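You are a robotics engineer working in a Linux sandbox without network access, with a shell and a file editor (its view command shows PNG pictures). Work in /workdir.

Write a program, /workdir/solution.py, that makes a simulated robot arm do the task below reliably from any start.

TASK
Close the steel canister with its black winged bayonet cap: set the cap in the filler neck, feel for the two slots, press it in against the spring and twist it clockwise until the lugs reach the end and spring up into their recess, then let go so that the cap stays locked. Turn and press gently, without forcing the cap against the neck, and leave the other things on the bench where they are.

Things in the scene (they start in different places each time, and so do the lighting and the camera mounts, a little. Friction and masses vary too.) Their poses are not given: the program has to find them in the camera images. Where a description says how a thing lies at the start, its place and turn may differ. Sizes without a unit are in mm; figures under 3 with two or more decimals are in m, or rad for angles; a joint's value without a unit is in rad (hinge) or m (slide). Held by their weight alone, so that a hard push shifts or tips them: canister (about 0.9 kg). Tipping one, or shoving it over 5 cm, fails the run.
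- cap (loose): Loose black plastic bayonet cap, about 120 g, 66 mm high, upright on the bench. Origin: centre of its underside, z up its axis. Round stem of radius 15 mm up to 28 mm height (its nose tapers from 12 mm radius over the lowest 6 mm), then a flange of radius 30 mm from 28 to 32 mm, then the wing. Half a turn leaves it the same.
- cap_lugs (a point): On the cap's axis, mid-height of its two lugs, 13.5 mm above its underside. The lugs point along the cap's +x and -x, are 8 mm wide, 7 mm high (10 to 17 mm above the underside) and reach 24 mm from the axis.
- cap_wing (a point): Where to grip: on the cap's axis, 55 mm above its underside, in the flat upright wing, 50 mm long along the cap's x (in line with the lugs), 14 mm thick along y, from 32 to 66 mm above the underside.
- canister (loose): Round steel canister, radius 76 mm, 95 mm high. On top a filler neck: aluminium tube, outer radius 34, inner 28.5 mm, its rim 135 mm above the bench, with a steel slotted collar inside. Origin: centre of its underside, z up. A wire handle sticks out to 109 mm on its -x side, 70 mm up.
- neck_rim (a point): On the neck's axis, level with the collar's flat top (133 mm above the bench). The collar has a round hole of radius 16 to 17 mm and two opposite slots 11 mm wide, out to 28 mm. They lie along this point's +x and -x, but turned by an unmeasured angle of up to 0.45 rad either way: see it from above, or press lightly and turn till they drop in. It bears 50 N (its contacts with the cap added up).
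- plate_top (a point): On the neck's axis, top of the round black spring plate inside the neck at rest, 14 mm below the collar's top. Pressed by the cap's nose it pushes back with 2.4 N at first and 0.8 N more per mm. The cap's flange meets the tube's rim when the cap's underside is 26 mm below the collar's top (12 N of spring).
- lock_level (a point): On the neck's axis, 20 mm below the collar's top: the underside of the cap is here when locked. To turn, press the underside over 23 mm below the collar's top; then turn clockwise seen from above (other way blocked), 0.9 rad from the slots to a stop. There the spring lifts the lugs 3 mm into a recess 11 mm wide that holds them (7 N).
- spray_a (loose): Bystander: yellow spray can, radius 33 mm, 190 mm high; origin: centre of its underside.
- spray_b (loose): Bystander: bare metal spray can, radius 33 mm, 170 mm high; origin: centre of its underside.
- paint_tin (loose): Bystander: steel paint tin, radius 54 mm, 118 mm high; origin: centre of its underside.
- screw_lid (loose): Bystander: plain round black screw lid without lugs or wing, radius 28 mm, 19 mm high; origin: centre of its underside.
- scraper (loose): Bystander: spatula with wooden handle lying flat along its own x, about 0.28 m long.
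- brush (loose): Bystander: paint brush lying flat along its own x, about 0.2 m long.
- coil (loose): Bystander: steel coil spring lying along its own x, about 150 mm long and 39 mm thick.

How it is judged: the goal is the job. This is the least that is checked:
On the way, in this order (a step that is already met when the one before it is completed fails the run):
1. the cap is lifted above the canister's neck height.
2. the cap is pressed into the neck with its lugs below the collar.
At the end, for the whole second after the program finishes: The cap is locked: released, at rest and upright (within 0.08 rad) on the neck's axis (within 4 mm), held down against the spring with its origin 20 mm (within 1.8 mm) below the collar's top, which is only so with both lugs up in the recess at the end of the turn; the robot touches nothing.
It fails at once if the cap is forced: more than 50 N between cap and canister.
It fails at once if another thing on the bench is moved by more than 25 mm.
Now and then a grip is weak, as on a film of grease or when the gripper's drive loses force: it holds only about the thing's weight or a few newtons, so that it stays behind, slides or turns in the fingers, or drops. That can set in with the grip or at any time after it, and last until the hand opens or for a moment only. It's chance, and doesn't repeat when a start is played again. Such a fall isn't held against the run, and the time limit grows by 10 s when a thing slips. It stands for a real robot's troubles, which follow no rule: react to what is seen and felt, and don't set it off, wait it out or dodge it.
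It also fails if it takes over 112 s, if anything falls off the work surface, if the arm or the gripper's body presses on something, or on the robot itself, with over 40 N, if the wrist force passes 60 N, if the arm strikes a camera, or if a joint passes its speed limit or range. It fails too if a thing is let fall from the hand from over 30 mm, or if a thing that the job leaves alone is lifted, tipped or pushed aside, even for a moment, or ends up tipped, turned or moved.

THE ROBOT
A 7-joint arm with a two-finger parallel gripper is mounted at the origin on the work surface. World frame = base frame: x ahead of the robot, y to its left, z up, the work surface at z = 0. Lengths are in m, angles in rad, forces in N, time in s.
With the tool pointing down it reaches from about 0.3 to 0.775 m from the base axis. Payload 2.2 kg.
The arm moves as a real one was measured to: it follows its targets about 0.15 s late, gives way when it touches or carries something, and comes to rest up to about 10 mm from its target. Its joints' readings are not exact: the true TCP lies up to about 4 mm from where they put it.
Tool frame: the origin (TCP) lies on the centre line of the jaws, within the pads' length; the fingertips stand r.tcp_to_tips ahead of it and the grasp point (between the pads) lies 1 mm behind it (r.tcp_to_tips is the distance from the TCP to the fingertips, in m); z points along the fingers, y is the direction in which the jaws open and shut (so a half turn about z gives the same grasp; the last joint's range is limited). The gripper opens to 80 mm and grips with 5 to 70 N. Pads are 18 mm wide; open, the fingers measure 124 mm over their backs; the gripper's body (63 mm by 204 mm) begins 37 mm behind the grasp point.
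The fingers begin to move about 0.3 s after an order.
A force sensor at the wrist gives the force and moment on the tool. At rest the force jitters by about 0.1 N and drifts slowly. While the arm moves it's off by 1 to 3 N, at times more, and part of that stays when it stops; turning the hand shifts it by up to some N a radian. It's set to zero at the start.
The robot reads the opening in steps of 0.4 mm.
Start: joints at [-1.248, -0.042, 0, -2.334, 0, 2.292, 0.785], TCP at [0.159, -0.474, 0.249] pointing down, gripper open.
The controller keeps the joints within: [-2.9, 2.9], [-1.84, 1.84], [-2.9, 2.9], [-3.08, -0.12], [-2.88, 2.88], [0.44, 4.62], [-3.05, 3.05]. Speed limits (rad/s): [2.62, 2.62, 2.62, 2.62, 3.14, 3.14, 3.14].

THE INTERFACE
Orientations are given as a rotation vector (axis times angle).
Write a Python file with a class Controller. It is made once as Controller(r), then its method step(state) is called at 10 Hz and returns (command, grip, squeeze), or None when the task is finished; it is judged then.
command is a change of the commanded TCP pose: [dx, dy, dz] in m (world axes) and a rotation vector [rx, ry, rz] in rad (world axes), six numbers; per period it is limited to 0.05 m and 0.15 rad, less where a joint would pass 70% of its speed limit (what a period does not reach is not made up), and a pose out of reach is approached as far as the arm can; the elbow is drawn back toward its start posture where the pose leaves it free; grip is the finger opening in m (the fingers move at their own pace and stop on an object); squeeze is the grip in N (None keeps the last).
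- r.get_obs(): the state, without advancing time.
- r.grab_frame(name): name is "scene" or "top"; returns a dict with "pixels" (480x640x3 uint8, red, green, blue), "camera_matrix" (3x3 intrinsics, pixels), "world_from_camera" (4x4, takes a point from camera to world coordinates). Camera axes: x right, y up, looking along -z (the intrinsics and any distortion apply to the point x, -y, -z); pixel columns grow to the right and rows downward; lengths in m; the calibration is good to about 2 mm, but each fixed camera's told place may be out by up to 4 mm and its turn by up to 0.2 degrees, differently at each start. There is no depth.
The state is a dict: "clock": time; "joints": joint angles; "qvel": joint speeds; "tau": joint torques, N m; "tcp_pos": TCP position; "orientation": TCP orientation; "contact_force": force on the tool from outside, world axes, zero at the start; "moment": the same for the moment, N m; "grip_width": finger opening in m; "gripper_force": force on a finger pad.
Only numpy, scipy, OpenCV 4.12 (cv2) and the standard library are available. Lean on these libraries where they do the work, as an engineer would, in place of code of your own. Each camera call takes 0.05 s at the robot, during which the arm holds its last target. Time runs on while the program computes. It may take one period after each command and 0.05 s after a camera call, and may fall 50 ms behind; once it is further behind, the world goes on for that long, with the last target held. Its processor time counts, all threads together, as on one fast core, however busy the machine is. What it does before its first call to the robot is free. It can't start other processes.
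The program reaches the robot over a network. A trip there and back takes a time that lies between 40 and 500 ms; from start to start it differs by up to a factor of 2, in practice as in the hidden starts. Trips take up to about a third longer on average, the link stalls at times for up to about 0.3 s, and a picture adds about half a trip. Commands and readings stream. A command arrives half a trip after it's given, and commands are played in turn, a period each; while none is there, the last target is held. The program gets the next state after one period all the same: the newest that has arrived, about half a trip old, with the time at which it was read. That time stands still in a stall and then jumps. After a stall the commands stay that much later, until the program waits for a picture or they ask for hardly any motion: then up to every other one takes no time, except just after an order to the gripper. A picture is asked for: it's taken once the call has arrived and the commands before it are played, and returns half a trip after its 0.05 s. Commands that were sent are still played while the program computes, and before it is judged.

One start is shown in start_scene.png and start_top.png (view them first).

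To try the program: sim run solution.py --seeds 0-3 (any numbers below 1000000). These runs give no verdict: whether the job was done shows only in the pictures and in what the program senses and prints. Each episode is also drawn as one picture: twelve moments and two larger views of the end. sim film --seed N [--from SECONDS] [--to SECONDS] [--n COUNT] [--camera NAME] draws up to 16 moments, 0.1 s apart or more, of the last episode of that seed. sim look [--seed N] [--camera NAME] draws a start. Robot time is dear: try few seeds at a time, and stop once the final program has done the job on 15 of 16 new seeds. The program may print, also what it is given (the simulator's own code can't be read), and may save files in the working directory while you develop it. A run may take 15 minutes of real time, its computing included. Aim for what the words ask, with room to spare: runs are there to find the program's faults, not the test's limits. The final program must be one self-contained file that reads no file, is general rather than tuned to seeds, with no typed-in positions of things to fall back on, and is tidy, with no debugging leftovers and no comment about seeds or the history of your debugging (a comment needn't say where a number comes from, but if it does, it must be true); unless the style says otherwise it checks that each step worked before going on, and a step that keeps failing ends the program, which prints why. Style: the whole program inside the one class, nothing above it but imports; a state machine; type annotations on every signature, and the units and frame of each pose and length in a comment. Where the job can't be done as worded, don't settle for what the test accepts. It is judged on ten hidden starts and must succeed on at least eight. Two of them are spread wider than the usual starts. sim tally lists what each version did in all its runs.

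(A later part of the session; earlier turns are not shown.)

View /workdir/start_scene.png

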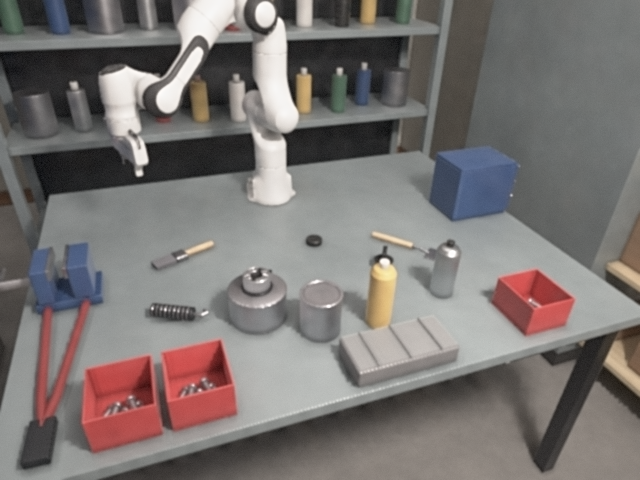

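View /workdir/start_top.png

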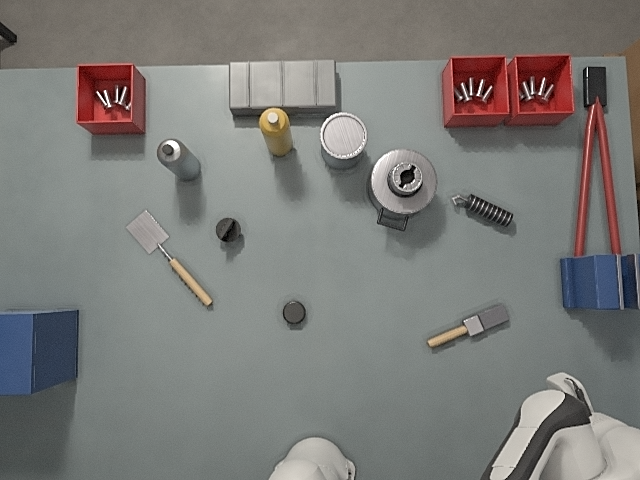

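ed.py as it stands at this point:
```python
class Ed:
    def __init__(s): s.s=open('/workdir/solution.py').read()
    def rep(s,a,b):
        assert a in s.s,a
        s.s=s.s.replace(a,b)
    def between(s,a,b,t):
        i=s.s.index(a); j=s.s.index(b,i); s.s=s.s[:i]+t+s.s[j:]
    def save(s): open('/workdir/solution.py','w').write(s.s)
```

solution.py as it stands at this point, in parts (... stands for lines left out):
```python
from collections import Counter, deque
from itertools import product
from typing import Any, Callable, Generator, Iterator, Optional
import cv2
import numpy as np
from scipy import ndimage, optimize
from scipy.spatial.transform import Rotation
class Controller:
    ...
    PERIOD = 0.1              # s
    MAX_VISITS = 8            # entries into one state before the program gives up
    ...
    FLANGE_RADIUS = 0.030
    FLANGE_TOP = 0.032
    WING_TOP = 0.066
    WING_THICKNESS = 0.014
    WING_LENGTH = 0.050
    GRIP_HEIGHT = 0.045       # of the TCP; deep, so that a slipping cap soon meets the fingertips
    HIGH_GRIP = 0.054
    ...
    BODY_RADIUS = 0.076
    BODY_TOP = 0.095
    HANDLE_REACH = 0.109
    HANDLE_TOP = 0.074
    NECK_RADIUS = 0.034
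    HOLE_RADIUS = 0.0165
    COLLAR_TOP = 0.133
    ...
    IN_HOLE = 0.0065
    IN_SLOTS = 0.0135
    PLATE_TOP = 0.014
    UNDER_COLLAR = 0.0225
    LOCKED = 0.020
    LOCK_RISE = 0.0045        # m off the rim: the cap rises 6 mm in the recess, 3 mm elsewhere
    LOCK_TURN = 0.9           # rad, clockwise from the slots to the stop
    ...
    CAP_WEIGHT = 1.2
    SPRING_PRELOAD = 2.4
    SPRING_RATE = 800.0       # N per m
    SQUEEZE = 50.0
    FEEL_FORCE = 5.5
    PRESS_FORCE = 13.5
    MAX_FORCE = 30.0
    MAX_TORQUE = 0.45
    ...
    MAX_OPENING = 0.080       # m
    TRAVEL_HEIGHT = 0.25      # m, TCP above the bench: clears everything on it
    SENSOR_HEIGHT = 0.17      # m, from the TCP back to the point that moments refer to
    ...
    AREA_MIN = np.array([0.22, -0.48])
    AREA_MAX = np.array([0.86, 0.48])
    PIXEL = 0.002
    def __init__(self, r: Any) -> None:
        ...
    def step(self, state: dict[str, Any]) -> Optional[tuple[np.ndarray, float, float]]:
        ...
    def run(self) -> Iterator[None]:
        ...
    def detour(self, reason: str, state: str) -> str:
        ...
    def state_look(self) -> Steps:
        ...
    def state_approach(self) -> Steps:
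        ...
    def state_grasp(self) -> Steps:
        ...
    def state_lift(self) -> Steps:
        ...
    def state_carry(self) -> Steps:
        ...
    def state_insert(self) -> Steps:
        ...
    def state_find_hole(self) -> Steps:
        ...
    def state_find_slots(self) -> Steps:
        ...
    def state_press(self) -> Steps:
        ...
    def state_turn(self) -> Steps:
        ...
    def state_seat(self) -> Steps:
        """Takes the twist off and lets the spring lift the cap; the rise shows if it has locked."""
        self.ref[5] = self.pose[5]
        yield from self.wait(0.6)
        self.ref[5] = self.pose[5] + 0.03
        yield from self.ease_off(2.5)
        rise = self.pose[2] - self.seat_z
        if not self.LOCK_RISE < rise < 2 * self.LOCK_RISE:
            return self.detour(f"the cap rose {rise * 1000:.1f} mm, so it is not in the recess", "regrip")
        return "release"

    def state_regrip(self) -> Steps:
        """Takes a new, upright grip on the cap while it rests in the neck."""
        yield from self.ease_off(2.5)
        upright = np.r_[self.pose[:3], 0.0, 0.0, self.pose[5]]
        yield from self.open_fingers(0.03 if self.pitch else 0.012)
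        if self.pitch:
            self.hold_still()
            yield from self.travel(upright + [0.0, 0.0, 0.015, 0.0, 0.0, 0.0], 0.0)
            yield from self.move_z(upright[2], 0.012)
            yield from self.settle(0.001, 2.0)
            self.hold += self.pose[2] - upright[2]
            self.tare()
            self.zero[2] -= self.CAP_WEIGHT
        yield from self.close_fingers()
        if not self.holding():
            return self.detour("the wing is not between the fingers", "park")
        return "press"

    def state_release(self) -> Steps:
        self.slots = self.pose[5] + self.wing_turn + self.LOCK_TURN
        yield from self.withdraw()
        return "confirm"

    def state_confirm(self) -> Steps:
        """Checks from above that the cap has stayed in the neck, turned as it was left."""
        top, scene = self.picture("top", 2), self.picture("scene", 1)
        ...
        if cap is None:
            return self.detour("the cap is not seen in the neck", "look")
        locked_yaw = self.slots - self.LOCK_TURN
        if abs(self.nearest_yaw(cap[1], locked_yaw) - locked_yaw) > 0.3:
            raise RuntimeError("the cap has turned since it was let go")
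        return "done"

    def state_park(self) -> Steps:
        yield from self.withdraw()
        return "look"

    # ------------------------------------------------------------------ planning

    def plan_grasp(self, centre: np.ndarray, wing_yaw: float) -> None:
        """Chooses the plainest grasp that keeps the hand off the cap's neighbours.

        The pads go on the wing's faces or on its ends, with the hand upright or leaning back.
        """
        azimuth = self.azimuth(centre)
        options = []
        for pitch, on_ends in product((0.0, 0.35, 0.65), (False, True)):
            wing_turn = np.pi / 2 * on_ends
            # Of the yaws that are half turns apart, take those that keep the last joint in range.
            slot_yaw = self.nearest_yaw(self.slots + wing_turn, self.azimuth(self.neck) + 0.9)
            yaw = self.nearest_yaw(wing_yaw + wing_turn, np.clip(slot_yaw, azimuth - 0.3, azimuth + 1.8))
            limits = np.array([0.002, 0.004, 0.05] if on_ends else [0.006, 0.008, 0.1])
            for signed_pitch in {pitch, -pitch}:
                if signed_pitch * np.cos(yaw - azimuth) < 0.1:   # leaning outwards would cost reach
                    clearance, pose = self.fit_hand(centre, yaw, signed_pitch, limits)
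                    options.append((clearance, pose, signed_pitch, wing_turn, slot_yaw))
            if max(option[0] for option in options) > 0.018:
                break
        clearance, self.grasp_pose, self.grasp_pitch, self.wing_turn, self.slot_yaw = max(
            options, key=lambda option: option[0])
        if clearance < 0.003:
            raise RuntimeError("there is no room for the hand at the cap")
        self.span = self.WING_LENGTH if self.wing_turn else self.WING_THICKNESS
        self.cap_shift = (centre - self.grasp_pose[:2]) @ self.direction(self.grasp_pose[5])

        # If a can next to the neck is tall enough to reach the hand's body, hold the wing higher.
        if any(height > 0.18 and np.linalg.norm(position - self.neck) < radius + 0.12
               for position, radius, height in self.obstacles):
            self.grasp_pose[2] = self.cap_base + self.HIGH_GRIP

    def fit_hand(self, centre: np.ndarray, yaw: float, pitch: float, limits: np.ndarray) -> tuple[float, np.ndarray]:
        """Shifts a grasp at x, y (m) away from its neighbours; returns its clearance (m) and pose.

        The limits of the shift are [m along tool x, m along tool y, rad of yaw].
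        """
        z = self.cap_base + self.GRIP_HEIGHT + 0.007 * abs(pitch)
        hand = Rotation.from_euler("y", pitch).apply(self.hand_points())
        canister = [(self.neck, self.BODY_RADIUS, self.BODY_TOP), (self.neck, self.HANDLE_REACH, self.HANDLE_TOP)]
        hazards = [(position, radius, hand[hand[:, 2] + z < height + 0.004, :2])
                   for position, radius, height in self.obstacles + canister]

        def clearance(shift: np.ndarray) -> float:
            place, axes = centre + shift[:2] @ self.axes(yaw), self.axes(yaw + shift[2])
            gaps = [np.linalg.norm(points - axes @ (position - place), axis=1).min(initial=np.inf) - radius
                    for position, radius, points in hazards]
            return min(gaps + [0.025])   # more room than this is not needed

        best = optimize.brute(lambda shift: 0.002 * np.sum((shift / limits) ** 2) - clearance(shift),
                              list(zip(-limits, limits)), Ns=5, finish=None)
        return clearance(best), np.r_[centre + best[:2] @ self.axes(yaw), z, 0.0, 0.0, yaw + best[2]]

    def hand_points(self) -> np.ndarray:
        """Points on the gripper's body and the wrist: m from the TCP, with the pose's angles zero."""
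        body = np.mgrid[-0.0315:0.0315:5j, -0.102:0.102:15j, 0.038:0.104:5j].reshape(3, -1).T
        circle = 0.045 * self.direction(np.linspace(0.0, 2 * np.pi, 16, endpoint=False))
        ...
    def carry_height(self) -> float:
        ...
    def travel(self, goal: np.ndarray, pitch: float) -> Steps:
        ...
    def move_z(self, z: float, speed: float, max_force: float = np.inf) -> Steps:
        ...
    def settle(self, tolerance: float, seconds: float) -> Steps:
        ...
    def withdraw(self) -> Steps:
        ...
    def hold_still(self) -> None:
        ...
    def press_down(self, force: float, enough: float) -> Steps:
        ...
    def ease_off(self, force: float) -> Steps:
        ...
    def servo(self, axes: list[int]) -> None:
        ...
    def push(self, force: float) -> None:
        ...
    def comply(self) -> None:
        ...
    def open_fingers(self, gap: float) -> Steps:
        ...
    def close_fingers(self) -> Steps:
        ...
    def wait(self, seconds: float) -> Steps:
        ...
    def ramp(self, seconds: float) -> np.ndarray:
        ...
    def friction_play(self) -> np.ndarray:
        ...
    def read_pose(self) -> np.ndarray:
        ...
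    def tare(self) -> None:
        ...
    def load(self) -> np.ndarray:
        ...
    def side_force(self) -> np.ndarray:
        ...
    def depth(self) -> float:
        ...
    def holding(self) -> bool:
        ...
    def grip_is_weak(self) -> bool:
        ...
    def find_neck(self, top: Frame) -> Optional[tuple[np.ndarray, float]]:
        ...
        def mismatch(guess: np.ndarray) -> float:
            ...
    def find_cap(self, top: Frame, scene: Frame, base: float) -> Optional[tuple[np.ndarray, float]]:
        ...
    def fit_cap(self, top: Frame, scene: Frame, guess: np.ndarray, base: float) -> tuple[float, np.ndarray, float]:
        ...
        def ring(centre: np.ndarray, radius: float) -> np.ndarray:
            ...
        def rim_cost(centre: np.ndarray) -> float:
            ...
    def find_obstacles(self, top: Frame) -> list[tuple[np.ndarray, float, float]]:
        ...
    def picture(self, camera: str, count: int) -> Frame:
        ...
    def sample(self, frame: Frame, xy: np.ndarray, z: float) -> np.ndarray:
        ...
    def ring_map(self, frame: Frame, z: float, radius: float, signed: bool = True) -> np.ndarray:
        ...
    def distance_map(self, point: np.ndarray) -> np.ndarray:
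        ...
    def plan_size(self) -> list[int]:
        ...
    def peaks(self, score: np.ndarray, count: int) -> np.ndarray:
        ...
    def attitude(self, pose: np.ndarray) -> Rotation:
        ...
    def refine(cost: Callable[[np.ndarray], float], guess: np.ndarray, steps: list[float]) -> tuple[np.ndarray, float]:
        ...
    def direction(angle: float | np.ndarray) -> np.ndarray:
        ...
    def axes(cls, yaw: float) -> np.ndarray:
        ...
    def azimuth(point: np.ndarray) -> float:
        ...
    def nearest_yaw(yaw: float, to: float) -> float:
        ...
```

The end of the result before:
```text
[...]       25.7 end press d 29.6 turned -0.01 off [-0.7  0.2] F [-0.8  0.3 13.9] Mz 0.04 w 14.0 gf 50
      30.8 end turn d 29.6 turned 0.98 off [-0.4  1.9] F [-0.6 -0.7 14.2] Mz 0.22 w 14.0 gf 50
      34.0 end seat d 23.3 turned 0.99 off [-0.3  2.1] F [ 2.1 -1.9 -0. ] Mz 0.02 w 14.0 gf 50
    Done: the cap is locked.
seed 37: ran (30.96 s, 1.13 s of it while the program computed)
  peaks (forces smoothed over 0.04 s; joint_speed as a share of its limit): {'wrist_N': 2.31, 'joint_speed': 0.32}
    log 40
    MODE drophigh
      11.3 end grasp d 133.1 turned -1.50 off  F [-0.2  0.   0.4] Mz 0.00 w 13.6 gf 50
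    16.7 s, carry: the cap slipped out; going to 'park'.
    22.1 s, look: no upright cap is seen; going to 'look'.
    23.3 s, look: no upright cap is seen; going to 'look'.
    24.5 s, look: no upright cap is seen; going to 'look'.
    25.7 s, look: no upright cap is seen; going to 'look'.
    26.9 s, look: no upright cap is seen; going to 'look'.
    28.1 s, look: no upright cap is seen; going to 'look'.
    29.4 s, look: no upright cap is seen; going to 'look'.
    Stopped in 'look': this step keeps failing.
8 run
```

```bash
cd /workdir; python3 - <<'E'
import pickle,numpy as np
for i in range(1,41):
    log,_=pickle.load(open('logs/r%d.pk'%i,'rb'))
    g=np.array([l['gripper_force'] for l in log if l['tag'] in('lift','carry','insert','press','turn','seat','find_hole')])
    if len(g): print(i,'%.1f %.1f %.1f'%(g.min(),np.median(g),g.max()),end=' | ')
E
cat solution.py
```

```text
1 49.9 49.9 49.9 | 2 50.0 50.0 50.0 | 3 50.0 50.0 50.0 | 4 50.0 50.0 50.1 | 5 49.8 49.8 49.9 | 6 50.0 50.0 50.0 | 7 50.0 50.0 50.0 | 8 50.0 50.0 50.1 | 9 49.7 49.7 49.8 | 10 49.9 49.9 50.0 | 11 50.0 50.0 50.0 | 12 49.9 49.9 50.0 | 13 50.0 50.0 50.1 | 14 49.9 49.9 49.9 | 15 49.9 49.9 50.0 | 16 39.5 40.1 40.3 | 17 49.8 49.8 49.9 | 18 50.0 50.0 50.0 | 19 50.0 50.0 50.0 | 20 50.0 50.0 50.1 | 21 0.0 50.0 50.1 | 22 0.0 49.8 49.9 | 23 0.0 49.9 49.9 | 24 50.0 50.0 50.1 | 25 49.7 49.8 50.0 | 26 4.8 49.8 49.9 | 27 50.0 50.0 50.0 | 29 49.7 49.7 49.8 | 30 49.9 50.0 50.0 | 31 49.9 50.0 50.0 | 32 49.8 49.8 49.8 | 33 50.0 50.0 50.1 | 34 50.0 50.0 50.0 | 35 20.4 49.4 49.8 | 36 49.9 50.0 50.0 | 37 50.0 50.0 50.0 | 38 50.0 50.0 50.1 | 39 50.0 50.0 50.0 | 40 0.0 0.0 50.0 | from collections import Counter, deque
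from itertools import product
from typing import Any, Callable, Generator, Iterator, Optional

import cv2
import numpy as np
from scipy import ndimage, optimize
from scipy.spatial.transform import Rotation


class Controller:
    """Closes the canister with its bayonet cap.

    A state machine: each state is a generator that yields once per control period and returns
    the name of the next state. The usual path is

        look > approach > grasp > lift > carry > insert > press > turn > seat > release > confirm

    with find_hole, find_slots, regrip and park as detours when a step's check fails.

    Units are m, rad, N and s, and everything is in the world frame unless a comment says
    otherwise. A "pose" is [x, y, z (m), tilt about x, tilt about y, yaw (rad)] of the TCP: with
    all angles zero the fingers point down and the jaws move along world y. Where room is short
    the hand also leans by a "pitch" about the jaws' axis, which the pose leaves out.
    """

    Steps = Generator[None, None, Any]
    Frame = dict[str, np.ndarray]

    PERIOD = 0.1              # s
    MAX_VISITS = 8            # entries into one state before the program gives up

    # Cap: m, heights above its underside.
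    FLANGE_RADIUS = 0.030
    FLANGE_TOP = 0.032
    WING_TOP = 0.066
    WING_THICKNESS = 0.014
    WING_LENGTH = 0.050
    GRIP_HEIGHT = 0.045       # of the TCP; deep, so that a slipping cap soon meets the fingertips
    HIGH_GRIP = 0.054

    # Canister: m, heights above the bench.
    BODY_RADIUS = 0.076
    BODY_TOP = 0.095
    HANDLE_REACH = 0.109
    HANDLE_TOP = 0.074
    NECK_RADIUS = 0.034
    HOLE_RADIUS = 0.0165
    COLLAR_TOP = 0.133

    # Depths of the cap's underside below the collar's top: m.
    IN_HOLE = 0.0065
    IN_SLOTS = 0.0135
    PLATE_TOP = 0.014
    UNDER_COLLAR = 0.0225
    LOCKED = 0.020
    LOCK_RISE = 0.0045        # m off the rim: the cap rises 6 mm in the recess, 3 mm elsewhere
    LOCK_TURN = 0.9           # rad, clockwise from the slots to the stop

    # Forces (N) and torque (N m).
    CAP_WEIGHT = 1.2
    SPRING_PRELOAD = 2.4
    SPRING_RATE = 800.0       # N per m
    SQUEEZE = 50.0
    FEEL_FORCE = 5.5
    PRESS_FORCE = 13.5
    MAX_FORCE = 30.0
    MAX_TORQUE = 0.45

    # Robot.
    MAX_OPENING = 0.080       # m
    TRAVEL_HEIGHT = 0.25      # m, TCP above the bench: clears everything on it
    SENSOR_HEIGHT = 0.17      # m, from the TCP back to the point that moments refer to

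    # The part of the bench that is searched, and the pixel size of its plan views: m.
    AREA_MIN = np.array([0.22, -0.48])
    AREA_MAX = np.array([0.86, 0.48])
    PIXEL = 0.002

    def __init__(self, r: Any) -> None:
        self.robot = r
        self.obs: dict[str, Any] = r.get_obs()
        self.pitch = 0.0                      # rad
        self.ref = np.zeros(6)                # pose that is wanted
        self.ref = self.read_pose()
        self.pose = self.ref.copy()           # pose that is measured
        self.sent = self.ref[:3].copy(), self.attitude(self.ref)   # last target: m, and its turn
        self.home = self.ref.copy()           # start pose: out of the top camera's way
        self.trim = np.zeros(6)               # pose offset that makes up for the arm's error
        self.lean = 0.0                       # share of the friction play: positive going down
        self.fresh = True                     # whether the last reading was a new one
        self.opening = self.MAX_OPENING       # m
        self.wrenches: deque[np.ndarray] = deque(maxlen=5)   # N and N m
        self.zero = np.zeros(6)               # wrench out of contact: N and N m

        self.neck: Optional[np.ndarray] = None   # x, y of the neck's axis: m
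        self.slots = 0.0                      # direction of the slots: rad
        self.span = self.WING_THICKNESS       # size of the wing between the pads: m
        self.wing_turn = 0.0                  # the wing's direction from tool x: rad
        self.slot_yaw = 0.0                   # tool yaw that puts the lugs over the slots: rad
        self.obstacles: list[tuple[np.ndarray, float, float]] = []  # x, y; radius; height: m
        self.grasp_pose = np.zeros(6)
        self.grasp_pitch = 0.0                # rad
        self.cap_base = 0.0                   # height of what the loose cap stands on: m
        self.cap_shift = 0.0                  # cap's axis from the TCP, along tool x: m
        self.hold = self.GRIP_HEIGHT          # TCP above the cap's underside: m
        self.seat_z = 0.0                     # TCP height with the flange on the rim: m
        self.friction: list[float] = []       # torques met on the way to the stop: N m

        self.visits: Counter[str] = Counter()
        self.state = "look"
        self.machine = self.run()

    def step(self, state: dict[str, Any]) -> Optional[tuple[np.ndarray, float, float]]:
        self.fresh = state["clock"] > self.obs["clock"]
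        self.obs = state
        self.pose = self.read_pose()
        self.wrenches.append(np.r_[state["contact_force"], state["moment"]])
        if next(self.machine, "finished") == "finished":
            return None
        target = self.ref + self.trim + self.lean * self.friction_play()
        position, attitude = target[:3], self.attitude(target)
        command = np.r_[position - self.sent[0], (attitude * self.sent[1].inv()).as_rotvec()]
        self.sent = position, attitude
        return command, self.opening, self.SQUEEZE

    def run(self) -> Iterator[None]:
        """Goes from state to state until the job is done or a step keeps failing."""
        try:
            while self.state != "done":
                self.visits[self.state] += 1
                if self.visits[self.state] > self.MAX_VISITS:
                    raise RuntimeError("this step keeps failing")
                self.state = yield from getattr(self, "state_" + self.state)()
            print("Done: the cap is locked.")
        except RuntimeError as reason:
            print(f"Stopped in '{self.state}': {reason}.")
            if self.holding() and self.depth() > self.IN_HOLE:   # the cap is supported: let go of it
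                self.opening = self.span + 0.03
                yield from self.wait(1.2)
                yield from self.move_z(self.TRAVEL_HEIGHT, 0.08)

    def detour(self, reason: str, state: str) -> str:
        print(f"{self.obs['clock']:.1f} s, {self.state}: {reason}; going to '{state}'.")
        return state

    # ------------------------------------------------------------------ states

    def state_look(self) -> Steps:
        """Finds the neck, the cap and the tall things, and plans the grasp."""
        top, scene = self.picture("top", 3), self.picture("scene", 1)
        yield
        neck = self.find_neck(top)
        if neck is not None:
            self.neck, self.slots = neck
        if self.neck is None:
            return self.detour("the neck is not seen", "look")
        self.obstacles = self.find_obstacles(top)
        self.cap_base = 0.0 if neck is not None else self.COLLAR_TOP - self.PLATE_TOP
        cap = self.find_cap(top, scene, self.cap_base)
        if cap is None:
            return self.detour("no upright cap is seen", "look")
        self.plan_grasp(*cap)
        return "approach"

    def state_approach(self) -> Steps:
        """Brings the open fingers down around the wing."""
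        self.opening = min(self.span + 0.042, self.MAX_OPENING)
        above = self.grasp_pose.copy()
        above[2] = self.TRAVEL_HEIGHT
        yield from self.travel(above, self.grasp_pitch)
        self.lean = 1.0
        yield from self.settle(0.003, 1.5)
        self.tare()
        free = yield from self.move_z(self.grasp_pose[2] + 0.03, 0.08, 7.0)
        if not free:
            return self.detour("the hand touched something", "park")
        self.tare()
        free = yield from self.move_z(self.grasp_pose[2], 0.025, 3.5)
        if free:
            yield from self.settle(0.001, 1.5)
        elif self.pose[2] > self.grasp_pose[2] + 0.016:
            return self.detour("the fingers came down on the wing", "park")
        self.hold = self.pose[2] - self.cap_base if free else self.FLANGE_TOP + self.robot.tcp_to_tips
        return "grasp"

    def state_grasp(self) -> Steps:
        yield from self.close_fingers()
        if not self.holding():
            return self.detour("the wing is not between the fingers", "park")
        if self.grip_is_weak():
            yield from self.open_fingers(0.012)
            return self.detour("the grip is weak", "grasp")
        return "lift"

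    def state_lift(self) -> Steps:
        """Raises the cap a little, checks the grip, then lifts it above the neck."""
        self.tare()
        start = self.ref[2]
        free = yield from self.move_z(start + 0.015, 0.04, 6.0)
        if not free:
            raise RuntimeError("the cap is caught on something")
        yield from self.wait(0.4)
        if self.holding() and self.grip_is_weak():
            yield from self.move_z(start, 0.03, 4.0)
            yield from self.settle(0.002, 1.0)
            yield from self.open_fingers(0.012)
            return self.detour("the grip has weakened", "grasp")
        if self.holding():
            yield from self.move_z(self.carry_height() + self.hold, 0.11)
            yield from self.wait(0.3)
        return "carry" if self.holding() else self.detour("the cap slipped out", "park")

    def state_carry(self) -> Steps:
        """Takes the cap to just above the neck, its lugs in line with the slots."""
        centre = self.neck - self.cap_shift * self.direction(self.slot_yaw)
        yield from self.travel(np.r_[centre, self.ref[2], 0.0, 0.0, self.slot_yaw], self.pitch)
        if not self.holding():
            return self.detour("the cap slipped out", "park")
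        self.tare()
        free = yield from self.move_z(self.COLLAR_TOP + 0.008 + self.hold, 0.018, 3.5)
        if free:
            yield from self.settle(0.0012, 1.2)
            self.tare()
        return "insert"

    def state_insert(self) -> Steps:
        """Lowers the cap gently; how deep it gets, and whether that gives, tells what it has met."""
        yield from self.press_down(self.FEEL_FORCE, self.IN_SLOTS)
        if not self.holding():
            return self.detour("the cap slipped out", "park")
        if self.depth() > self.IN_SLOTS:
            return "press"

        # A cap that has slid down in the fingers is deeper than it seems: then the spring tells its depth.
        stalled = self.depth()
        yield from self.press_down(self.FEEL_FORCE + 3.0, stalled + 0.0025)
        if self.depth() > stalled + 0.0025:
            yield from self.wait(0.5)
            if self.load()[2] > self.FEEL_FORCE and not self.grip_is_weak():
                self.hold += self.PLATE_TOP + (self.load()[2] - self.SPRING_PRELOAD) / self.SPRING_RATE - self.depth()
            return "insert"
        yield from self.ease_off(self.FEEL_FORCE + 1.5)
        if self.depth() < self.IN_HOLE:
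            return self.detour("the nose is on the collar", "find_hole")
        return self.detour("the lugs are on the collar", "find_slots")

    def state_find_hole(self) -> Steps:
        """Slides the nose over the collar in a spiral until it drops."""
        self.hold_still()
        centre, start_z = self.ref[:2].copy(), self.pose[2]
        angle, lead = 0.0, np.zeros(2)   # rad; m by which the target runs ahead against friction
        while angle < 5 * np.pi:
            radius = min(0.004 + 0.0006 * angle, 0.012)   # m
            angle += 0.0008 / radius
            force = self.side_force()
            if np.linalg.norm(force) > 2.5:   # against the tube's rim: the hole is the other way
                centre += 0.0004 * force / np.linalg.norm(force)
            self.ref[:2] = centre + min(angle, 1.0) * radius * self.direction(-angle)
            self.trim[:2] -= lead
            lead = min(angle, 1.0) * 0.006 * self.direction(-angle - np.pi / 2)
            self.trim[:2] += lead
            self.servo([0, 1])
            self.push(self.FEEL_FORCE - 0.5)
            yield
            if self.pose[2] < start_z - 0.0015:
                self.trim[:2] -= lead
                self.ref[:2] = self.pose[:2]
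                return "insert"
        self.hold_still()
        yield from self.move_z(self.COLLAR_TOP + 0.02 + self.hold, 0.03)
        return self.detour("the hole was not found", "carry")

    def state_find_slots(self) -> Steps:
        """Turns the cap to and fro, ever wider, until the lugs drop."""
        start_z = self.pose[2]
        for swing in (0.1, -0.1, 0.25, -0.25, 0.0):   # rad
            while abs(self.slot_yaw + swing - self.ref[5]) > 1e-6:
                self.ref[5] += np.clip(self.slot_yaw + swing - self.ref[5], -0.015, 0.015)
                self.push(self.FEEL_FORCE + 1.0)
                self.comply()
                yield
                if self.pose[2] < start_z - 0.002:
                    self.ref[5] = self.slot_yaw = self.pose[5]
                    return "insert"
        return self.detour("the slots were not found", "find_hole")

    def state_press(self) -> Steps:
        """Presses against the spring until the flange lies on the rim."""
        if self.pitch:
            return "regrip"
        if not self.grip_is_weak():
            yield from self.press_down(self.PRESS_FORCE, np.inf)
        if self.grip_is_weak():
            return self.detour("the grip is weak", "regrip")
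        if self.depth() < self.UNDER_COLLAR:
            yield from self.ease_off(self.FEEL_FORCE + 2.0)
            return self.detour("the lugs are not under the collar", "find_slots")
        self.seat_z = self.pose[2]
        return "turn"

    def state_turn(self) -> Steps:
        """Turns clockwise, slowly towards the end, until the torque rises at the stop."""
        last_yaw = min(self.slot_yaw - self.LOCK_TURN, self.pose[5]) - 0.35
        torque_step = 0.05 + 0.03 * self.visits["turn"]   # N m above the friction that means the stop
        while self.pose[5] > last_yaw:
            near_stop = self.slot_yaw - self.ref[5] > self.LOCK_TURN - 0.1
            self.ref[5] -= (0.1 if near_stop else 0.3) * self.PERIOD
< truncated lines 309-484 >
...ar and returns to the start pose."""
        yield from self.open_fingers(0.03)
        self.hold_still()
        yield from self.move_z(self.TRAVEL_HEIGHT, 0.1)
        yield from self.travel(self.home, 0.0)

    def hold_still(self) -> None:
        """Makes the place where the hand has ended up the wanted one, without moving the target."""
        here = np.r_[self.pose[:3], 0.0, 0.0, self.pose[5]]
        self.trim += self.ref - here
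        self.ref = here

    def press_down(self, force: float, enough: float) -> Steps:
        """Presses with up to a force (N) until the cap stands still or is deep enough (m)."""
        self.lean = 1.0
        heights: deque[float] = deque(maxlen=6)   # m
        for _ in range(round(12.0 / self.PERIOD)):
            if self.depth() < 0.002 and self.load()[2] < 1.0 and np.linalg.norm(self.side_force()) < 0.8:
                self.servo([0, 1, 3, 4, 5])
            else:
                self.comply()
            self.push(force + 1.0)
            yield
            if self.fresh:
                heights.append(self.pose[2])
            still = len(heights) == heights.maxlen and np.ptp(heights) < 0.0003
            if self.depth() > enough or not self.holding() or (still and self.load()[2] > force - 0.5):
                return

    def ease_off(self, force: float) -> Steps:
        """Backs off until the cap presses with less than a force (N)."""
        for _ in range(round(8.0 / self.PERIOD)):
            if self.load()[2] < force:
                break
            self.push(force - 2.5)
            self.comply()
            yield
        yield from self.wait(0.4)

    def servo(self, axes: list[int]) -> None:
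        """One period of integral control on some of the pose's axes."""
        if self.fresh:
            self.trim[axes] += 0.12 * (self.ref - self.pose)[axes]
            self.trim[axes] = np.clip(self.trim, *np.outer([-1, 1], [0.025] * 3 + [0.08] * 3))[axes]

    def push(self, force: float) -> None:
        """One period of control towards a downward force (N)."""
        if np.linalg.norm(self.load()[:3]) > self.MAX_FORCE:
            self.ref[2] += 0.001
        elif self.fresh:
            self.ref[2] -= np.clip(0.0014 * (force - self.load()[2]), -0.012, 0.008) * self.PERIOD

    def comply(self) -> None:
        """One period of giving way sideways."""
        if self.fresh:
            self.ref[:2] += np.clip(0.001 * self.side_force(), -0.005, 0.005) * self.PERIOD

    def open_fingers(self, gap: float) -> Steps:
        """Opens the fingers wider than the wing by a gap (m)."""
        self.opening = self.span + gap
        for _ in range(round(3.0 / self.PERIOD)):
            yield
            if self.obs["grip_width"] > self.opening - 0.003:
                return
        raise RuntimeError("the fingers do not open")

    def close_fingers(self) -> Steps:
        self.opening = 0.0
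        for _ in range(round(2.5 / self.PERIOD)):
            yield
            if self.obs["grip_width"] < self.span + 0.002:
                break
        yield from self.wait(0.5)

    def wait(self, seconds: float) -> Steps:
        for _ in range(round(seconds / self.PERIOD)):
            yield

    def ramp(self, seconds: float) -> np.ndarray:
        """A smooth rise from 0 to 1, one value per period."""
        time = np.linspace(0.0, 1.0, int(np.ceil(seconds / self.PERIOD)) + 1)[1:]
        return time ** 2 * (3.0 - 2.0 * time)

    def friction_play(self) -> np.ndarray:
        """Pose by which joint friction leaves the arm short of its target on the way down."""
        outward = self.direction(self.azimuth(self.ref))
        return np.r_[0.0045 * outward, -0.003, 0.019 * outward[1], -0.019 * outward[0], 0.0]

    # ------------------------------------------------------------------ sensing

    def read_pose(self) -> np.ndarray:
        upright = Rotation.from_rotvec(self.obs["orientation"]) * Rotation.from_euler("XY", [np.pi, -self.pitch])
        yaw, tilt_y, tilt_x = upright.as_euler("zyx")
        yaw = self.ref[5] + (yaw - self.ref[5] + np.pi) % (2 * np.pi) - np.pi
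        return np.r_[self.obs["tcp_pos"], tilt_x, tilt_y, yaw]

    def tare(self) -> None:
        self.zero = np.mean(self.wrenches, axis=0)

    def load(self) -> np.ndarray:
        """Force (N) and moment (N m) on the tool since the last tare."""
        return np.mean(list(self.wrenches)[-2:], axis=0) - self.zero

    def side_force(self) -> np.ndarray:
        """Force x, y on the cap's stem (N), from the moments, which drift less than the forces."""
        load = self.load()
        stem = self.attitude(self.pose).apply([0.0, 0.0, -self.SENSOR_HEIGHT]) - [0.0, 0.0, self.hold]
        return (np.array([load[4], -load[3]]) + stem[:2] * load[2]) / stem[2]

    def depth(self) -> float:
        """The held cap's underside below the collar's top (m)."""
        return self.COLLAR_TOP - (self.pose[2] - self.hold)

    def holding(self) -> bool:
        return -0.004 < self.obs["grip_width"] - self.span < 0.008

    def grip_is_weak(self) -> bool:
        pried_open = self.obs["grip_width"] > self.span + 0.0025
        return pried_open or self.obs["gripper_force"] < 0.9 * self.SQUEEZE

    # ------------------------------------------------------------------ vision

    def find_neck(self, top: Frame) -> Optional[tuple[np.ndarray, float]]:
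        """The open neck's x, y (m) and the direction of its slots (rad)."""
        score = (self.ring_map(top, self.COLLAR_TOP, self.HOLE_RADIUS)
                 - self.ring_map(top, self.COLLAR_TOP, self.NECK_RADIUS)
                 + self.ring_map(top, self.BODY_TOP, self.BODY_RADIUS, signed=False))
        centre = self.peaks(score, 1)[0]
        patch = np.mgrid[-31:32, -31:32].reshape(2, -1).T * 0.001   # m from the neck's axis
        patch = patch[np.linalg.norm(patch, axis=1) < 0.031]

        def mismatch(guess: np.ndarray) -> float:
            """Minus the correlation with a dark keyhole at [x, y, angle]."""
            along, across = np.abs(self.axes(guess[2]) @ patch.T)
            outside = np.minimum(np.hypot(along, across) - self.HOLE_RADIUS,
                                 np.maximum(along - 0.028, across - 0.0055))
            seen = self.sample(top, guess[:2] + patch, self.COLLAR_TOP)
            return -np.corrcoef(np.tanh(outside / 0.0015), seen)[0, 1]

        guess = min((np.r_[centre, angle] for angle in np.arange(0.0, np.pi, 0.15)), key=mismatch)
        best, cost = self.refine(mismatch, guess, [0.001, 0.001, 0.05])
        return (best[:2], best[2]) if cost < -0.8 else None

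    def find_cap(self, top: Frame, scene: Frame, base: float) -> Optional[tuple[np.ndarray, float]]:
        """The x, y (m) and wing direction (rad) of a cap that stands upright at a height (m)."""
        rings = self.ring_map(top, base + self.FLANGE_TOP, self.FLANGE_RADIUS)
        if base > 0.0:
            rings -= 2.0 * (self.distance_map(self.neck) > 0.02)
        guesses = self.peaks(rings, 14 if base == 0.0 else 3)
        score, centre, yaw = max((self.fit_cap(top, scene, guess, base) for guess in guesses), key=lambda fit: fit[0])
        may_have_toppled = self.visits["park"] > 0 and self.state == "look"
        return (centre, yaw) if score > (1.4 if may_have_toppled else 1.0) else None

    def fit_cap(self, top: Frame, scene: Frame, guess: np.ndarray, base: float) -> tuple[float, np.ndarray, float]:
        """Fits flange and wing near an x, y (m); returns a score, x, y and the wing's direction."""
        circle = self.direction(np.linspace(0.0, 2 * np.pi, 60, endpoint=False))
        flange_z, wing_z = base + self.FLANGE_TOP - 0.001, base + self.WING_TOP - 0.001

        def ring(centre: np.ndarray, radius: float) -> np.ndarray:
            return self.sample(top, centre + radius * circle, flange_z)

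        def rim_cost(centre: np.ndarray) -> float:
            contrast = ring(centre, self.FLANGE_RADIUS + 0.001) - ring(centre, self.FLANGE_RADIUS - 0.002)
            return -np.mean(np.tanh(contrast / 0.15))

        centre, cost = self.refine(rim_cost, guess, [0.001, 0.001])

        # The wing's top is a strip with two straight edges. Axes: yaw, across, along.
        yaws = np.arange(0.0, np.pi, 0.03)
        across = np.linspace(-0.012, 0.012, 25)[:, None, None] * self.direction(yaws + np.pi / 2)[:, None, None]
        along = np.linspace(-0.018, 0.018, 19)[:, None] * self.direction(yaws)[:, None, None]
        strips = self.sample(top, centre + across + along, wing_z)
        slope = strips[:, 2:] - strips[:, :-2]
        energy = np.mean(np.clip(slope, -0.25, 0.25).mean(axis=2) ** 2, axis=1)
        best = ndimage.gaussian_filter1d(energy, 2, mode="wrap").argmax()
        straight = np.abs(np.tanh(slope / 0.1).mean(axis=2))
        edges = (straight[:, 3:8].max(axis=1) + straight[:, -8:-3].max(axis=1)) / 2

        # Black plastic is dark and even; from the side the wing is dark as well, unless hidden.
        inside, around = ring(centre, 0.022), ring(centre, 0.05)
        too_bright = max(0.0, np.percentile(inside, 85) - np.percentile(around, 70) + 0.15)
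        middle = self.sample(top, centre + np.mgrid[-10:11, -10:11].T * self.PIXEL, flange_z)
        too_rough = max(0.0, np.median(np.hypot(*np.gradient(middle))) - 0.13)
        wing = self.sample(scene, centre + along[best, 0], wing_z - 0.012)
        backdrop = np.median(self.sample(scene, centre + 0.08 * circle, wing_z))
        from_side = np.mean(wing < backdrop - 0.35)

        score = -cost + edges[best] - np.median(edges) + 0.4 * from_side - 2.0 * too_bright - 4.0 * too_rough
        return score, centre, yaws[best]

    def find_obstacles(self, top: Frame) -> list[tuple[np.ndarray, float, float]]:
        """The spray cans and the paint tin as (x, y; radius; height), all in m."""
        red, green, blue = top["pixels"].transpose(2, 0, 1)
        yellow = dict(top, shade=np.log(np.maximum((red + green) / 2 - blue, 0.0) + 28.0))
        yellow_can = self.ring_map(yellow, 0.19, 0.013) - self.ring_map(yellow, 0.15, 0.033)
        metal_can = (self.ring_map(top, 0.17, 0.013) + self.ring_map(top, 0.135, 0.033, signed=False)
                     + 0.5 * self.ring_map(top, 0.0, 0.033, signed=False))
        tin = self.ring_map(top, 0.118, 0.054, signed=False) + self.ring_map(top, 0.118, 0.046, signed=False)
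        on_canister = 3.0 * (self.distance_map(self.neck) < self.BODY_RADIUS + 0.02)
        return [(self.peaks(score - on_canister, 1)[0], radius, height) for score, radius, height in
                ((yellow_can, 0.033, 0.19), (metal_can, 0.033, 0.17), (tin, 0.054, 0.118))]

    def picture(self, camera: str, count: int) -> Frame:
        """The mean of some frames, its log brightness and the matrix from world points to pixels."""
        frames = [self.robot.grab_frame(camera) for _ in range(count)]
        pixels = np.mean([frame["pixels"] for frame in frames], axis=0, dtype=np.float32)
        camera_from_world = np.linalg.inv(frames[0]["world_from_camera"])[:3]
        projection = frames[0]["camera_matrix"] @ np.diag([1.0, -1.0, -1.0]) @ camera_from_world
        return {"pixels": pixels, "shade": np.log(pixels.mean(axis=2) + 8.0), "projection": projection}

    def sample(self, frame: Frame, xy: np.ndarray, z: float) -> np.ndarray:
        """Log brightness at the world points x, y (last axis) and z, in m."""
        matrix = frame["projection"]
        u, v, w = np.moveaxis(xy @ matrix[:, :2].T + matrix[:, 2] * z + matrix[:, 3], -1, 0)
        return ndimage.map_coordinates(frame["shade"], [v / w, u / w], order=1, mode="nearest")

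    def ring_map(self, frame: Frame, z: float, radius: float, signed: bool = True) -> np.ndarray:
        """Plan view of how well a level circle (m) fits the edges; if signed, dark inside is positive."""
        plane = np.array([[self.PIXEL, 0, self.AREA_MIN[0]], [0, self.PIXEL, self.AREA_MIN[1]], [0, 0, z], [0, 0, 1]])
        plan = cv2.warpPerspective(frame["shade"], frame["projection"] @ plane, self.plan_size(),
                                   flags=cv2.INTER_CUBIC | cv2.WARP_INVERSE_MAP, borderMode=cv2.BORDER_REPLICATE)
        plan = cv2.GaussianBlur(plan, (0, 0), 0.8)
        edge = cv2.Sobel(plan, -1, 1, 0, scale=0.125) + 1j * cv2.Sobel(plan, -1, 0, 1, scale=0.125)
        order = 1 if signed else 2
        edge = (edge / (np.abs(edge) + 0.04)) ** order
        half = int(radius / self.PIXEL) + 3
        y, x = np.mgrid[-half:half + 1, -half:half + 1]
        weight = np.exp(-(np.hypot(x, y) - radius / self.PIXEL) ** 2)
        kernel = weight / weight.sum() * np.exp(1j * order * np.arctan2(y, x))
        return cv2.filter2D(edge.real, -1, kernel.real) + cv2.filter2D(edge.imag, -1, kernel.imag)

    def distance_map(self, point: np.ndarray) -> np.ndarray:
        """Plan view of the distance (m) from an x, y (m)."""
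        x, y = np.meshgrid(*(np.arange(size) * self.PIXEL for size in self.plan_size()))
        return np.hypot(x + self.AREA_MIN[0] - point[0], y + self.AREA_MIN[1] - point[1])

    def plan_size(self) -> list[int]:
        return np.round((self.AREA_MAX - self.AREA_MIN) / self.PIXEL).astype(int).tolist()

    def peaks(self, score: np.ndarray, count: int) -> np.ndarray:
        """The x, y (m) of a plan view's highest local maxima."""
        rows, columns = np.nonzero(score == ndimage.maximum_filter(score, 7))
        best = np.argsort(-score[rows, columns])[:count]
        return self.AREA_MIN + self.PIXEL * np.c_[columns[best], rows[best]]

    # ------------------------------------------------------------------ geometry

    def attitude(self, pose: np.ndarray) -> Rotation:
        """The hand's turn from pointing straight down, for a pose and the present pitch."""
        return Rotation.from_euler("zyx", pose[[5, 4, 3]]) * Rotation.from_euler("y", self.pitch)

    @staticmethod
    def refine(cost: Callable[[np.ndarray], float], guess: np.ndarray, steps: list[float]) -> tuple[np.ndarray, float]:
        """The local minimum of a cost near a guess, and its value."""
        options = {"initial_simplex": np.vstack([guess, guess + np.diag(steps)]), "xatol": 2e-4, "fatol": 1e-3}
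        result = optimize.minimize(cost, guess, method="Nelder-Mead", options=options)
        return result.x, result.fun

    @staticmethod
    def direction(angle: float | np.ndarray) -> np.ndarray:
        return np.stack([np.cos(angle), np.sin(angle)], axis=-1)

    @classmethod
    def axes(cls, yaw: float) -> np.ndarray:
        """The level unit vectors along and across a yaw (rad), as rows."""
        return cls.direction(yaw + np.array([0.0, np.pi / 2]))

    @staticmethod
    def azimuth(point: np.ndarray) -> float:
        return np.arctan2(point[1], point[0])

    @staticmethod
    def nearest_yaw(yaw: float, to: float) -> float:
        """The yaw (rad) nearest to another among those that differ by half turns."""
        return to + (yaw - to + np.pi / 2) % np.pi - np.pi / 2
```

```bash
cd /workdir; python3 - <<'E'
from ed import Ed
import re
e=Ed()
e.rep("< 0.9 * self.SQUEEZE","< 0.95 * self.SQUEEZE")
e.s=e.s.replace("self.lean","self.play")
e.rep("from typing","from operator import itemgetter\nfrom typing")
e.rep("key=lambda fit: fit[0]","key=itemgetter(0)")
e.rep("key=lambda option: option[0]","key=itemgetter(0)")
e.rep('''        best = optimize.brute(lambda shift: 0.002 * np.sum((shift / limits) ** 2) - clearance(shift),
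                              list(zip(-limits, limits)), Ns=5, finish=None)
''','''        def cost(shift: np.ndarray) -> float:
            return 0.002 * np.sum((shift / limits) ** 2) - clearance(shift)

        best = optimize.brute(cost, list(zip(-limits, limits)), Ns=5, finish=None)
''')
e.rep('''        self.ref = np.zeros(6)                # pose that is wanted
        self.ref = self.read_pose()
''','''        self.ref = self.read_pose(0.0)        # pose that is wanted
''')
e.rep("self.pose = self.read_pose()","self.pose = self.read_pose(self.ref[5])")
e.rep('''    def read_pose(self) -> np.ndarray:
''','''    def read_pose(self, near_yaw: float) -> np.ndarray:
        """The measured pose, its yaw within half a turn of a given one (rad)."""
''')
e.rep("yaw = self.ref[5] + (yaw - self.ref[5] + np.pi)","yaw = near_yaw + (yaw - near_yaw + np.pi)")
e.rep('''raise RuntimeError("this step keeps failing")''','''raise RuntimeError(f"too many tries, the last because {self.trouble}")''')
e.rep('''        self.state = "look"
''','''        self.trouble = "the cap kept sinking without reaching the spring"
        self.state = "look"
'''.replace('"the cap kept sinking without reaching the spring"','""                     # reason for the latest detour'))
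e.rep('''state: str) -> str:
''','''state: str) -> str:
        """Reports a failed check and names the state that deals with it."""
        self.trouble = reason
''')
e.rep('''                self.hold += self.PLATE_TOP + (self.load()[2] - self.SPRING_PRELOAD) / self.SPRING_RATE - self.depth()
            return "insert"
''','''                true_depth = self.PLATE_TOP + (self.load()[2] - self.SPRING_PRELOAD) / self.SPRING_RATE
                self.hold += true_depth - self.depth()
            return self.detour("the cap gives way under more force", "insert")
''')
e.between("        rise = self.pose[2] - self.seat_z","    def state_regrip",'''        rise, turned = self.pose[2] - self.seat_z, self.slot_yaw - self.pose[5]   # m, rad
        outcome = f"the cap turned {turned:.2f} rad and rose {rise * 1000:.1f} mm"
        if turned < self.LOCK_TURN - 0.15 or not self.LOCK_RISE < rise < 2 * self.LOCK_RISE:
            return self.detour(outcome + ", so it is not in the recess", "regrip")
        print(f"In the recess: {outcome}.")
        return "release"

''')
e.rep('''        if cap is None:
            return self.detour("the cap is not seen in the neck", "look")
''','''        if self.find_neck(top) is not None:
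            return self.detour("the neck is open again", "look")
        if cap is None:
            return self.detour("the cap is not seen in the neck", "confirm")
''')
e.rep('''        return (best[:2], best[2]) if cost < -0.8 else None''','''        plausible = self.neck is None or np.linalg.norm(best[:2] - self.neck) < 0.05
        return (best[:2], best[2]) if cost < -0.72 and plausible else None''')
e.rep('''    HIGH_GRIP = 0.054
''','''    HIGH_GRIP = 0.054         # of the TCP, where the hand must stay higher at the neck
''')
e.rep('''        self.grasp_pose = np.zeros(6)
''','''        self.grasp_pose = np.zeros(6)         # pose planned for the grasp
''')
e.rep('''    def state_grasp(self) -> Steps:
''','''    def state_grasp(self) -> Steps:
        """Closes the fingers and checks the opening and the pad force."""
''')
e.rep('''    def state_release(self) -> Steps:
''','''    def state_release(self) -> Steps:
        """Notes how the cap was left, lets go and clears the view."""
''')
e.rep('''    def state_park(self) -> Steps:
''','''    def state_park(self) -> Steps:
        """Clears the view for a new look."""
''')
e.rep('''        if self.pitch:
            return "regrip"''','''        if self.pitch:   # the hand has to be upright for the turn
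            return "regrip"''')
e.rep('''(False, True)):
''','''(False, True)):   # rad
''')
e.rep('''azimuth - 0.3, azimuth + 1.8))
''','''azimuth - 0.3, azimuth + 1.8))
''')
e.rep('''> 0.018:
''','''> 0.018:   # m of clearance
''')
e.rep('''    Units are m, rad, N and s, and everything is in the world frame unless a comment says
    otherwise.''','''    Every length is in m, angle in rad, force in N and time in s, in the world frame unless a
    comment says otherwise.
   ''')
e.rep('''    comment says otherwise.
    A "pose" is [x, y, z (m), tilt about x, tilt about y, yaw (rad)] of the TCP: with
    all angles zero the fingers point down and the jaws move along world y. Where room is short
    the hand also leans by a "pitch" about the jaws' axis, which the pose leaves out.
''','''    comment says otherwise. A "pose" is [x, y, z (m), tilt about x, tilt about y, yaw (rad)] of
    the TCP: with all angles zero the fingers point down and the jaws move along world y. Where
    room is short the hand also leans by a "pitch" about the jaws' axis, which the pose leaves out.
''')
e.save()
E
awk 'length>120' solution.py; grep -n lambda solution.py; sed -n 305,470p solution.py; sim run solution.py --seeds 1000-1007 | tee fin1.txt | grep -v printed
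```

```text
        return "turn"

    def state_turn(self) -> Steps:
        """Turns clockwise, slowly towards the end, until the torque rises at the stop."""
        last_yaw = min(self.slot_yaw - self.LOCK_TURN, self.pose[5]) - 0.35
        torque_step = 0.05 + 0.03 * self.visits["turn"]   # N m above the friction that means the stop
        while self.pose[5] > last_yaw:
            near_stop = self.slot_yaw - self.ref[5] > self.LOCK_TURN - 0.1
            self.ref[5] -= (0.1 if near_stop else 0.3) * self.PERIOD
            self.seat_z = min(self.seat_z, self.pose[2])
            self.push(self.PRESS_FORCE + 3000.0 * (self.pose[2] - self.seat_z))
            self.comply()
            yield
            torque, turned = self.load()[5], self.slot_yaw - self.pose[5]
            if self.grip_is_weak():
                self.ref[5] = self.pose[5]
                return self.detour("the grip has weakened", "regrip")
            if turned < self.LOCK_TURN - 0.12 or not self.friction:
                self.friction.append(torque)
            elif torque > np.median(self.friction) + torque_step:
                break
            if torque > self.MAX_TORQUE:
                break
        return "seat"

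    def state_seat(self) -> Steps:
        """Takes the twist off and lets the spring lift the cap; the rise shows if it has locked."""
        self.ref[5] = self.pose[5]
        yield from self.wait(0.6)
        self.ref[5] = self.pose[5] + 0.03
        yield from self.ease_off(2.5)
        rise, turned = self.pose[2] - self.seat_z, self.slot_yaw - self.pose[5]   # m, rad
        outcome = f"the cap turned {turned:.2f} rad and rose {rise * 1000:.1f} mm"
        if turned < self.LOCK_TURN - 0.15 or not self.LOCK_RISE < rise < 2 * self.LOCK_RISE:
            return self.detour(outcome + ", so it is not in the recess", "regrip")
        print(f"In the recess: {outcome}.")
        return "release"

    def state_regrip(self) -> Steps:
        """Takes a new, upright grip on the cap while it rests in the neck."""
        yield from self.ease_off(2.5)
        upright = np.r_[self.pose[:3], 0.0, 0.0, self.pose[5]]
        yield from self.open_fingers(0.03 if self.pitch else 0.012)
        if self.pitch:
            self.hold_still()
            yield from self.travel(upright + [0.0, 0.0, 0.015, 0.0, 0.0, 0.0], 0.0)
            yield from self.move_z(upright[2], 0.012)
            yield from self.settle(0.001, 2.0)
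            self.hold += self.pose[2] - upright[2]
            self.tare()
            self.zero[2] -= self.CAP_WEIGHT
        yield from self.close_fingers()
        if not self.holding():
            return self.detour("the wing is not between the fingers", "park")
        return "press"

    def state_release(self) -> Steps:
        """Notes how the cap was left, lets go and clears the view."""
        self.slots = self.pose[5] + self.wing_turn + self.LOCK_TURN
        yield from self.withdraw()
        return "confirm"

    def state_confirm(self) -> Steps:
        """Checks from above that the cap has stayed in the neck, turned as it was left."""
        top, scene = self.picture("top", 2), self.picture("scene", 1)
        yield
        cap = self.find_cap(top, scene, self.COLLAR_TOP - self.LOCKED)
        if self.find_neck(top) is not None:
            return self.detour("the neck is open again", "look")
        if cap is None:
            return self.detour("the cap is not seen in the neck", "confirm")
        locked_yaw = self.slots - self.LOCK_TURN
        if abs(self.nearest_yaw(cap[1], locked_yaw) - locked_yaw) > 0.3:
            raise RuntimeError("the cap has turned since it was let go")
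        return "done"

    def state_park(self) -> Steps:
        """Clears the view for a new look."""
        yield from self.withdraw()
        return "look"

    # ------------------------------------------------------------------ planning

    def plan_grasp(self, centre: np.ndarray, wing_yaw: float) -> None:
        """Chooses the plainest grasp that keeps the hand off the cap's neighbours.

        The pads go on the wing's faces or on its ends, with the hand upright or leaning back.
        """
        azimuth = self.azimuth(centre)
        options = []
        for pitch, on_ends in product((0.0, 0.35, 0.65), (False, True)):   # rad
            wing_turn = np.pi / 2 * on_ends
            # Of the yaws that are half turns apart, take those that keep the last joint in range.
            slot_yaw = self.nearest_yaw(self.slots + wing_turn, self.azimuth(self.neck) + 0.9)
            yaw = self.nearest_yaw(wing_yaw + wing_turn, np.clip(slot_yaw, azimuth - 0.3, azimuth + 1.8))
            limits = np.array([0.002, 0.004, 0.05] if on_ends else [0.006, 0.008, 0.1])
            for signed_pitch in {pitch, -pitch}:
                if signed_pitch * np.cos(yaw - azimuth) < 0.1:   # leaning outwards would cost reach
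                    clearance, pose = self.fit_hand(centre, yaw, signed_pitch, limits)
                    options.append((clearance, pose, signed_pitch, wing_turn, slot_yaw))
            if max(option[0] for option in options) > 0.018:   # m of clearance
                break
        clearance, self.grasp_pose, self.grasp_pitch, self.wing_turn, self.slot_yaw = max(
            options, key=itemgetter(0))
        if clearance < 0.003:
            raise RuntimeError("there is no room for the hand at the cap")
        self.span = self.WING_LENGTH if self.wing_turn else self.WING_THICKNESS
        self.cap_shift = (centre - self.grasp_pose[:2]) @ self.direction(self.grasp_pose[5])

        # If a can next to the neck is tall enough to reach the hand's body, hold the wing higher.
        if any(height > 0.18 and np.linalg.norm(position - self.neck) < radius + 0.12
               for position, radius, height in self.obstacles):
            self.grasp_pose[2] = self.cap_base + self.HIGH_GRIP

    def fit_hand(self, centre: np.ndarray, yaw: float, pitch: float, limits: np.ndarray) -> tuple[float, np.ndarray]:
        """Shifts a grasp at x, y (m) away from its neighbours; returns its clearance (m) and pose.

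        The limits of the shift are [m along tool x, m along tool y, rad of yaw].
        """
        z = self.cap_base + self.GRIP_HEIGHT + 0.007 * abs(pitch)
        hand = Rotation.from_euler("y", pitch).apply(self.hand_points())
        canister = [(self.neck, self.BODY_RADIUS, self.BODY_TOP), (self.neck, self.HANDLE_REACH, self.HANDLE_TOP)]
        hazards = [(position, radius, hand[hand[:, 2] + z < height + 0.004, :2])
                   for position, radius, height in self.obstacles + canister]

        def clearance(shift: np.ndarray) -> float:
            place, axes = centre + shift[:2] @ self.axes(yaw), self.axes(yaw + shift[2])
            gaps = [np.linalg.norm(points - axes @ (position - place), axis=1).min(initial=np.inf) - radius
                    for position, radius, points in hazards]
            return min(gaps + [0.025])   # more room than this is not needed

        def cost(shift: np.ndarray) -> float:
            return 0.002 * np.sum((shift / limits) ** 2) - clearance(shift)

        best = optimize.brute(cost, list(zip(-limits, limits)), Ns=5, finish=None)
        return clearance(best), np.r_[centre + best[:2] @ self.axes(yaw), z, 0.0, 0.0, yaw + best[2]]

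    def hand_points(self) -> np.ndarray:
        """Points on the gripper's body and the wrist: m from the TCP, with the pose's angles zero."""
        body = np.mgrid[-0.0315:0.0315:5j, -0.102:0.102:15j, 0.038:0.104:5j].reshape(3, -1).T
        circle = 0.045 * self.direction(np.linspace(0.0, 2 * np.pi, 16, endpoint=False))
        return np.vstack([body] + [np.c_[circle, np.full(len(circle), z)] for z in (0.104, 0.14, 0.18)])

    def carry_height(self) -> float:
        """Height of the cap's underside (m) that clears the neck and all on the way to it."""
        path = np.linspace(self.ref[:2], self.neck, 30)
        heights = [height for position, radius, height in self.obstacles
                   if np.linalg.norm(path - position, axis=1).min() < radius + 0.065]
        return max(heights + [self.COLLAR_TOP]) + 0.027

    # ------------------------------------------------------------------ motion

    def travel(self, goal: np.ndarray, pitch: float) -> Steps:
        """Moves in a straight line to a pose and a pitch (rad), at up to 0.3 m/s and 0.9 rad/s on average."""
        start, start_pitch = self.ref.copy(), self.pitch
        turn = abs(goal[5] - start[5]) + abs(pitch - start_pitch)
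        seconds = max(np.linalg.norm(goal[:3] - start[:3]) / 0.3, turn / 0.9, 1.0)
        if pitch or start_pitch:
            seconds *= 1.5
        for share in self.ramp(seconds):
            self.ref = start + share * (goal - start)
            self.pitch = (1.0 - share) * start_pitch + share * pitch
            self.play *= 0.7
            self.trim *= 0.9
            yield
        yield from self.wait(0.5)
seed 1000: ran (41.48 s, 0.23 s of it while the program computed)
  peaks (forces smoothed over 0.04 s; joint_speed as a share of its limit): {'wrist_N': 16.62, 'joint_speed': 0.29}
    11.7 s, grasp: the grip is weak; going to 'grasp'.
    In the recess: the cap turned 1.00 rad and rose 6.3 mm.
    Done: the cap is locked.
seed 1001: ran (99.55 s, 0.3 s of it while the program computed)
  peaks (forces smoothed over 0.04 s; joint_speed as a share of its limit): {'wrist_N': 15.22, 'joint_speed': 0.38}
    12.6 s, grasp: the grip is weak; going to 'grasp'.
    31.5 s, press: the lugs are not under the collar; going to 'find_slots'.
    41.1 s, find_slots: the slots were not found; going to 'find_hole'.
    59.5 s, find_hole: the hole was not found; going to 'carry'.
    66.8 s, insert: the nose is on the collar; going to 'find_hole'.
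    81.7 s, insert: the cap gives way under more force; going to 'insert'.
    In the recess: the cap turned 0.99 rad and rose 5.9 mm.
    Done: the cap is locked.
seed 1002: ran (43.03 s, 0.15 s of it while the program computed)
  peaks (forces smoothed over 0.04 s; joint_speed as a share of its limit): {'wrist_N': 15.1, 'joint_speed': 0.29}
    13.6 s, lift: the grip has weakened; going to 'grasp'.
    In the recess: the cap turned 0.95 rad and rose 6.2 mm.
    Done: the cap is locked.
seed 1003: ran (40.89 s, 0.2 s of it while the program computed)
  peaks (forces smoothed over 0.04 s; joint_speed as a share of its limit): {'wrist_N': 15.44, 'joint_speed': 0.54}
    In the recess: the cap turned 0.97 rad and rose 6.2 mm.
    Done: the cap is locked.
seed 1004: ran (47.18 s, 0.23 s of it while the program computed)
  peaks (forces smoothed over 0.04 s; joint_speed as a share of its limit): {'wrist_N': 18.19, 'joint_speed': 0.58}
    22.8 s, insert: the nose is on the collar; going to 'find_hole'.
    In the recess: the cap turned 0.96 rad and rose 6.2 mm.
    Done: the cap is locked.
seed 1005: ran (39.93 s, 0.12 s of it while the program computed)
  peaks (forces smoothed over 0.04 s; joint_speed as a share of its limit): {'wrist_N': 16.37, 'joint_speed': 0.58}
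    In the recess: the cap turned 0.96 rad and rose 6.0 mm.
    Done: the cap is locked.
seed 1006: ran (41.43 s, 0.11 s of it while the program computed)
  peaks (forces smoothed over 0.04 s; joint_speed as a share of its limit): {'wrist_N': 15.61, 'joint_speed': 0.28}
    In the recess: the cap turned 0.97 rad and rose 6.1 mm.
    Done: the cap is locked.
seed 1007: ran (41.71 s, 0.12 s of it while the program computed)
  peaks (forces smoothed over 0.04 s; joint_speed as a share of its limit): {'wrist_N': 15.89, 'joint_speed': 0.64}
    In the recess: the cap turned 0.97 rad and rose 5.9 mm.
    Done: the cap is locked.
seed 1000 drawn, picture: /workdir/pics/film_73_1000.png
seed 1001 drawn, picture: /workdir/pics/film_73_1001.png
seed 1002 drawn, picture: /workdir/pics/film_73_1002.png
seed 1003 drawn, picture: /workdir/pics/film_73_1003.png
seed 1004 drawn, picture: /workdir/pics/film_73_1004.png
seed 1005 drawn, picture: /workdir/pics/film_73_1005.png
seed 1006 drawn, picture: /workdir/pics/film_73_1006.png
seed 1007 drawn, picture: /workdir/pics/film_73_1007.png
8 run
```

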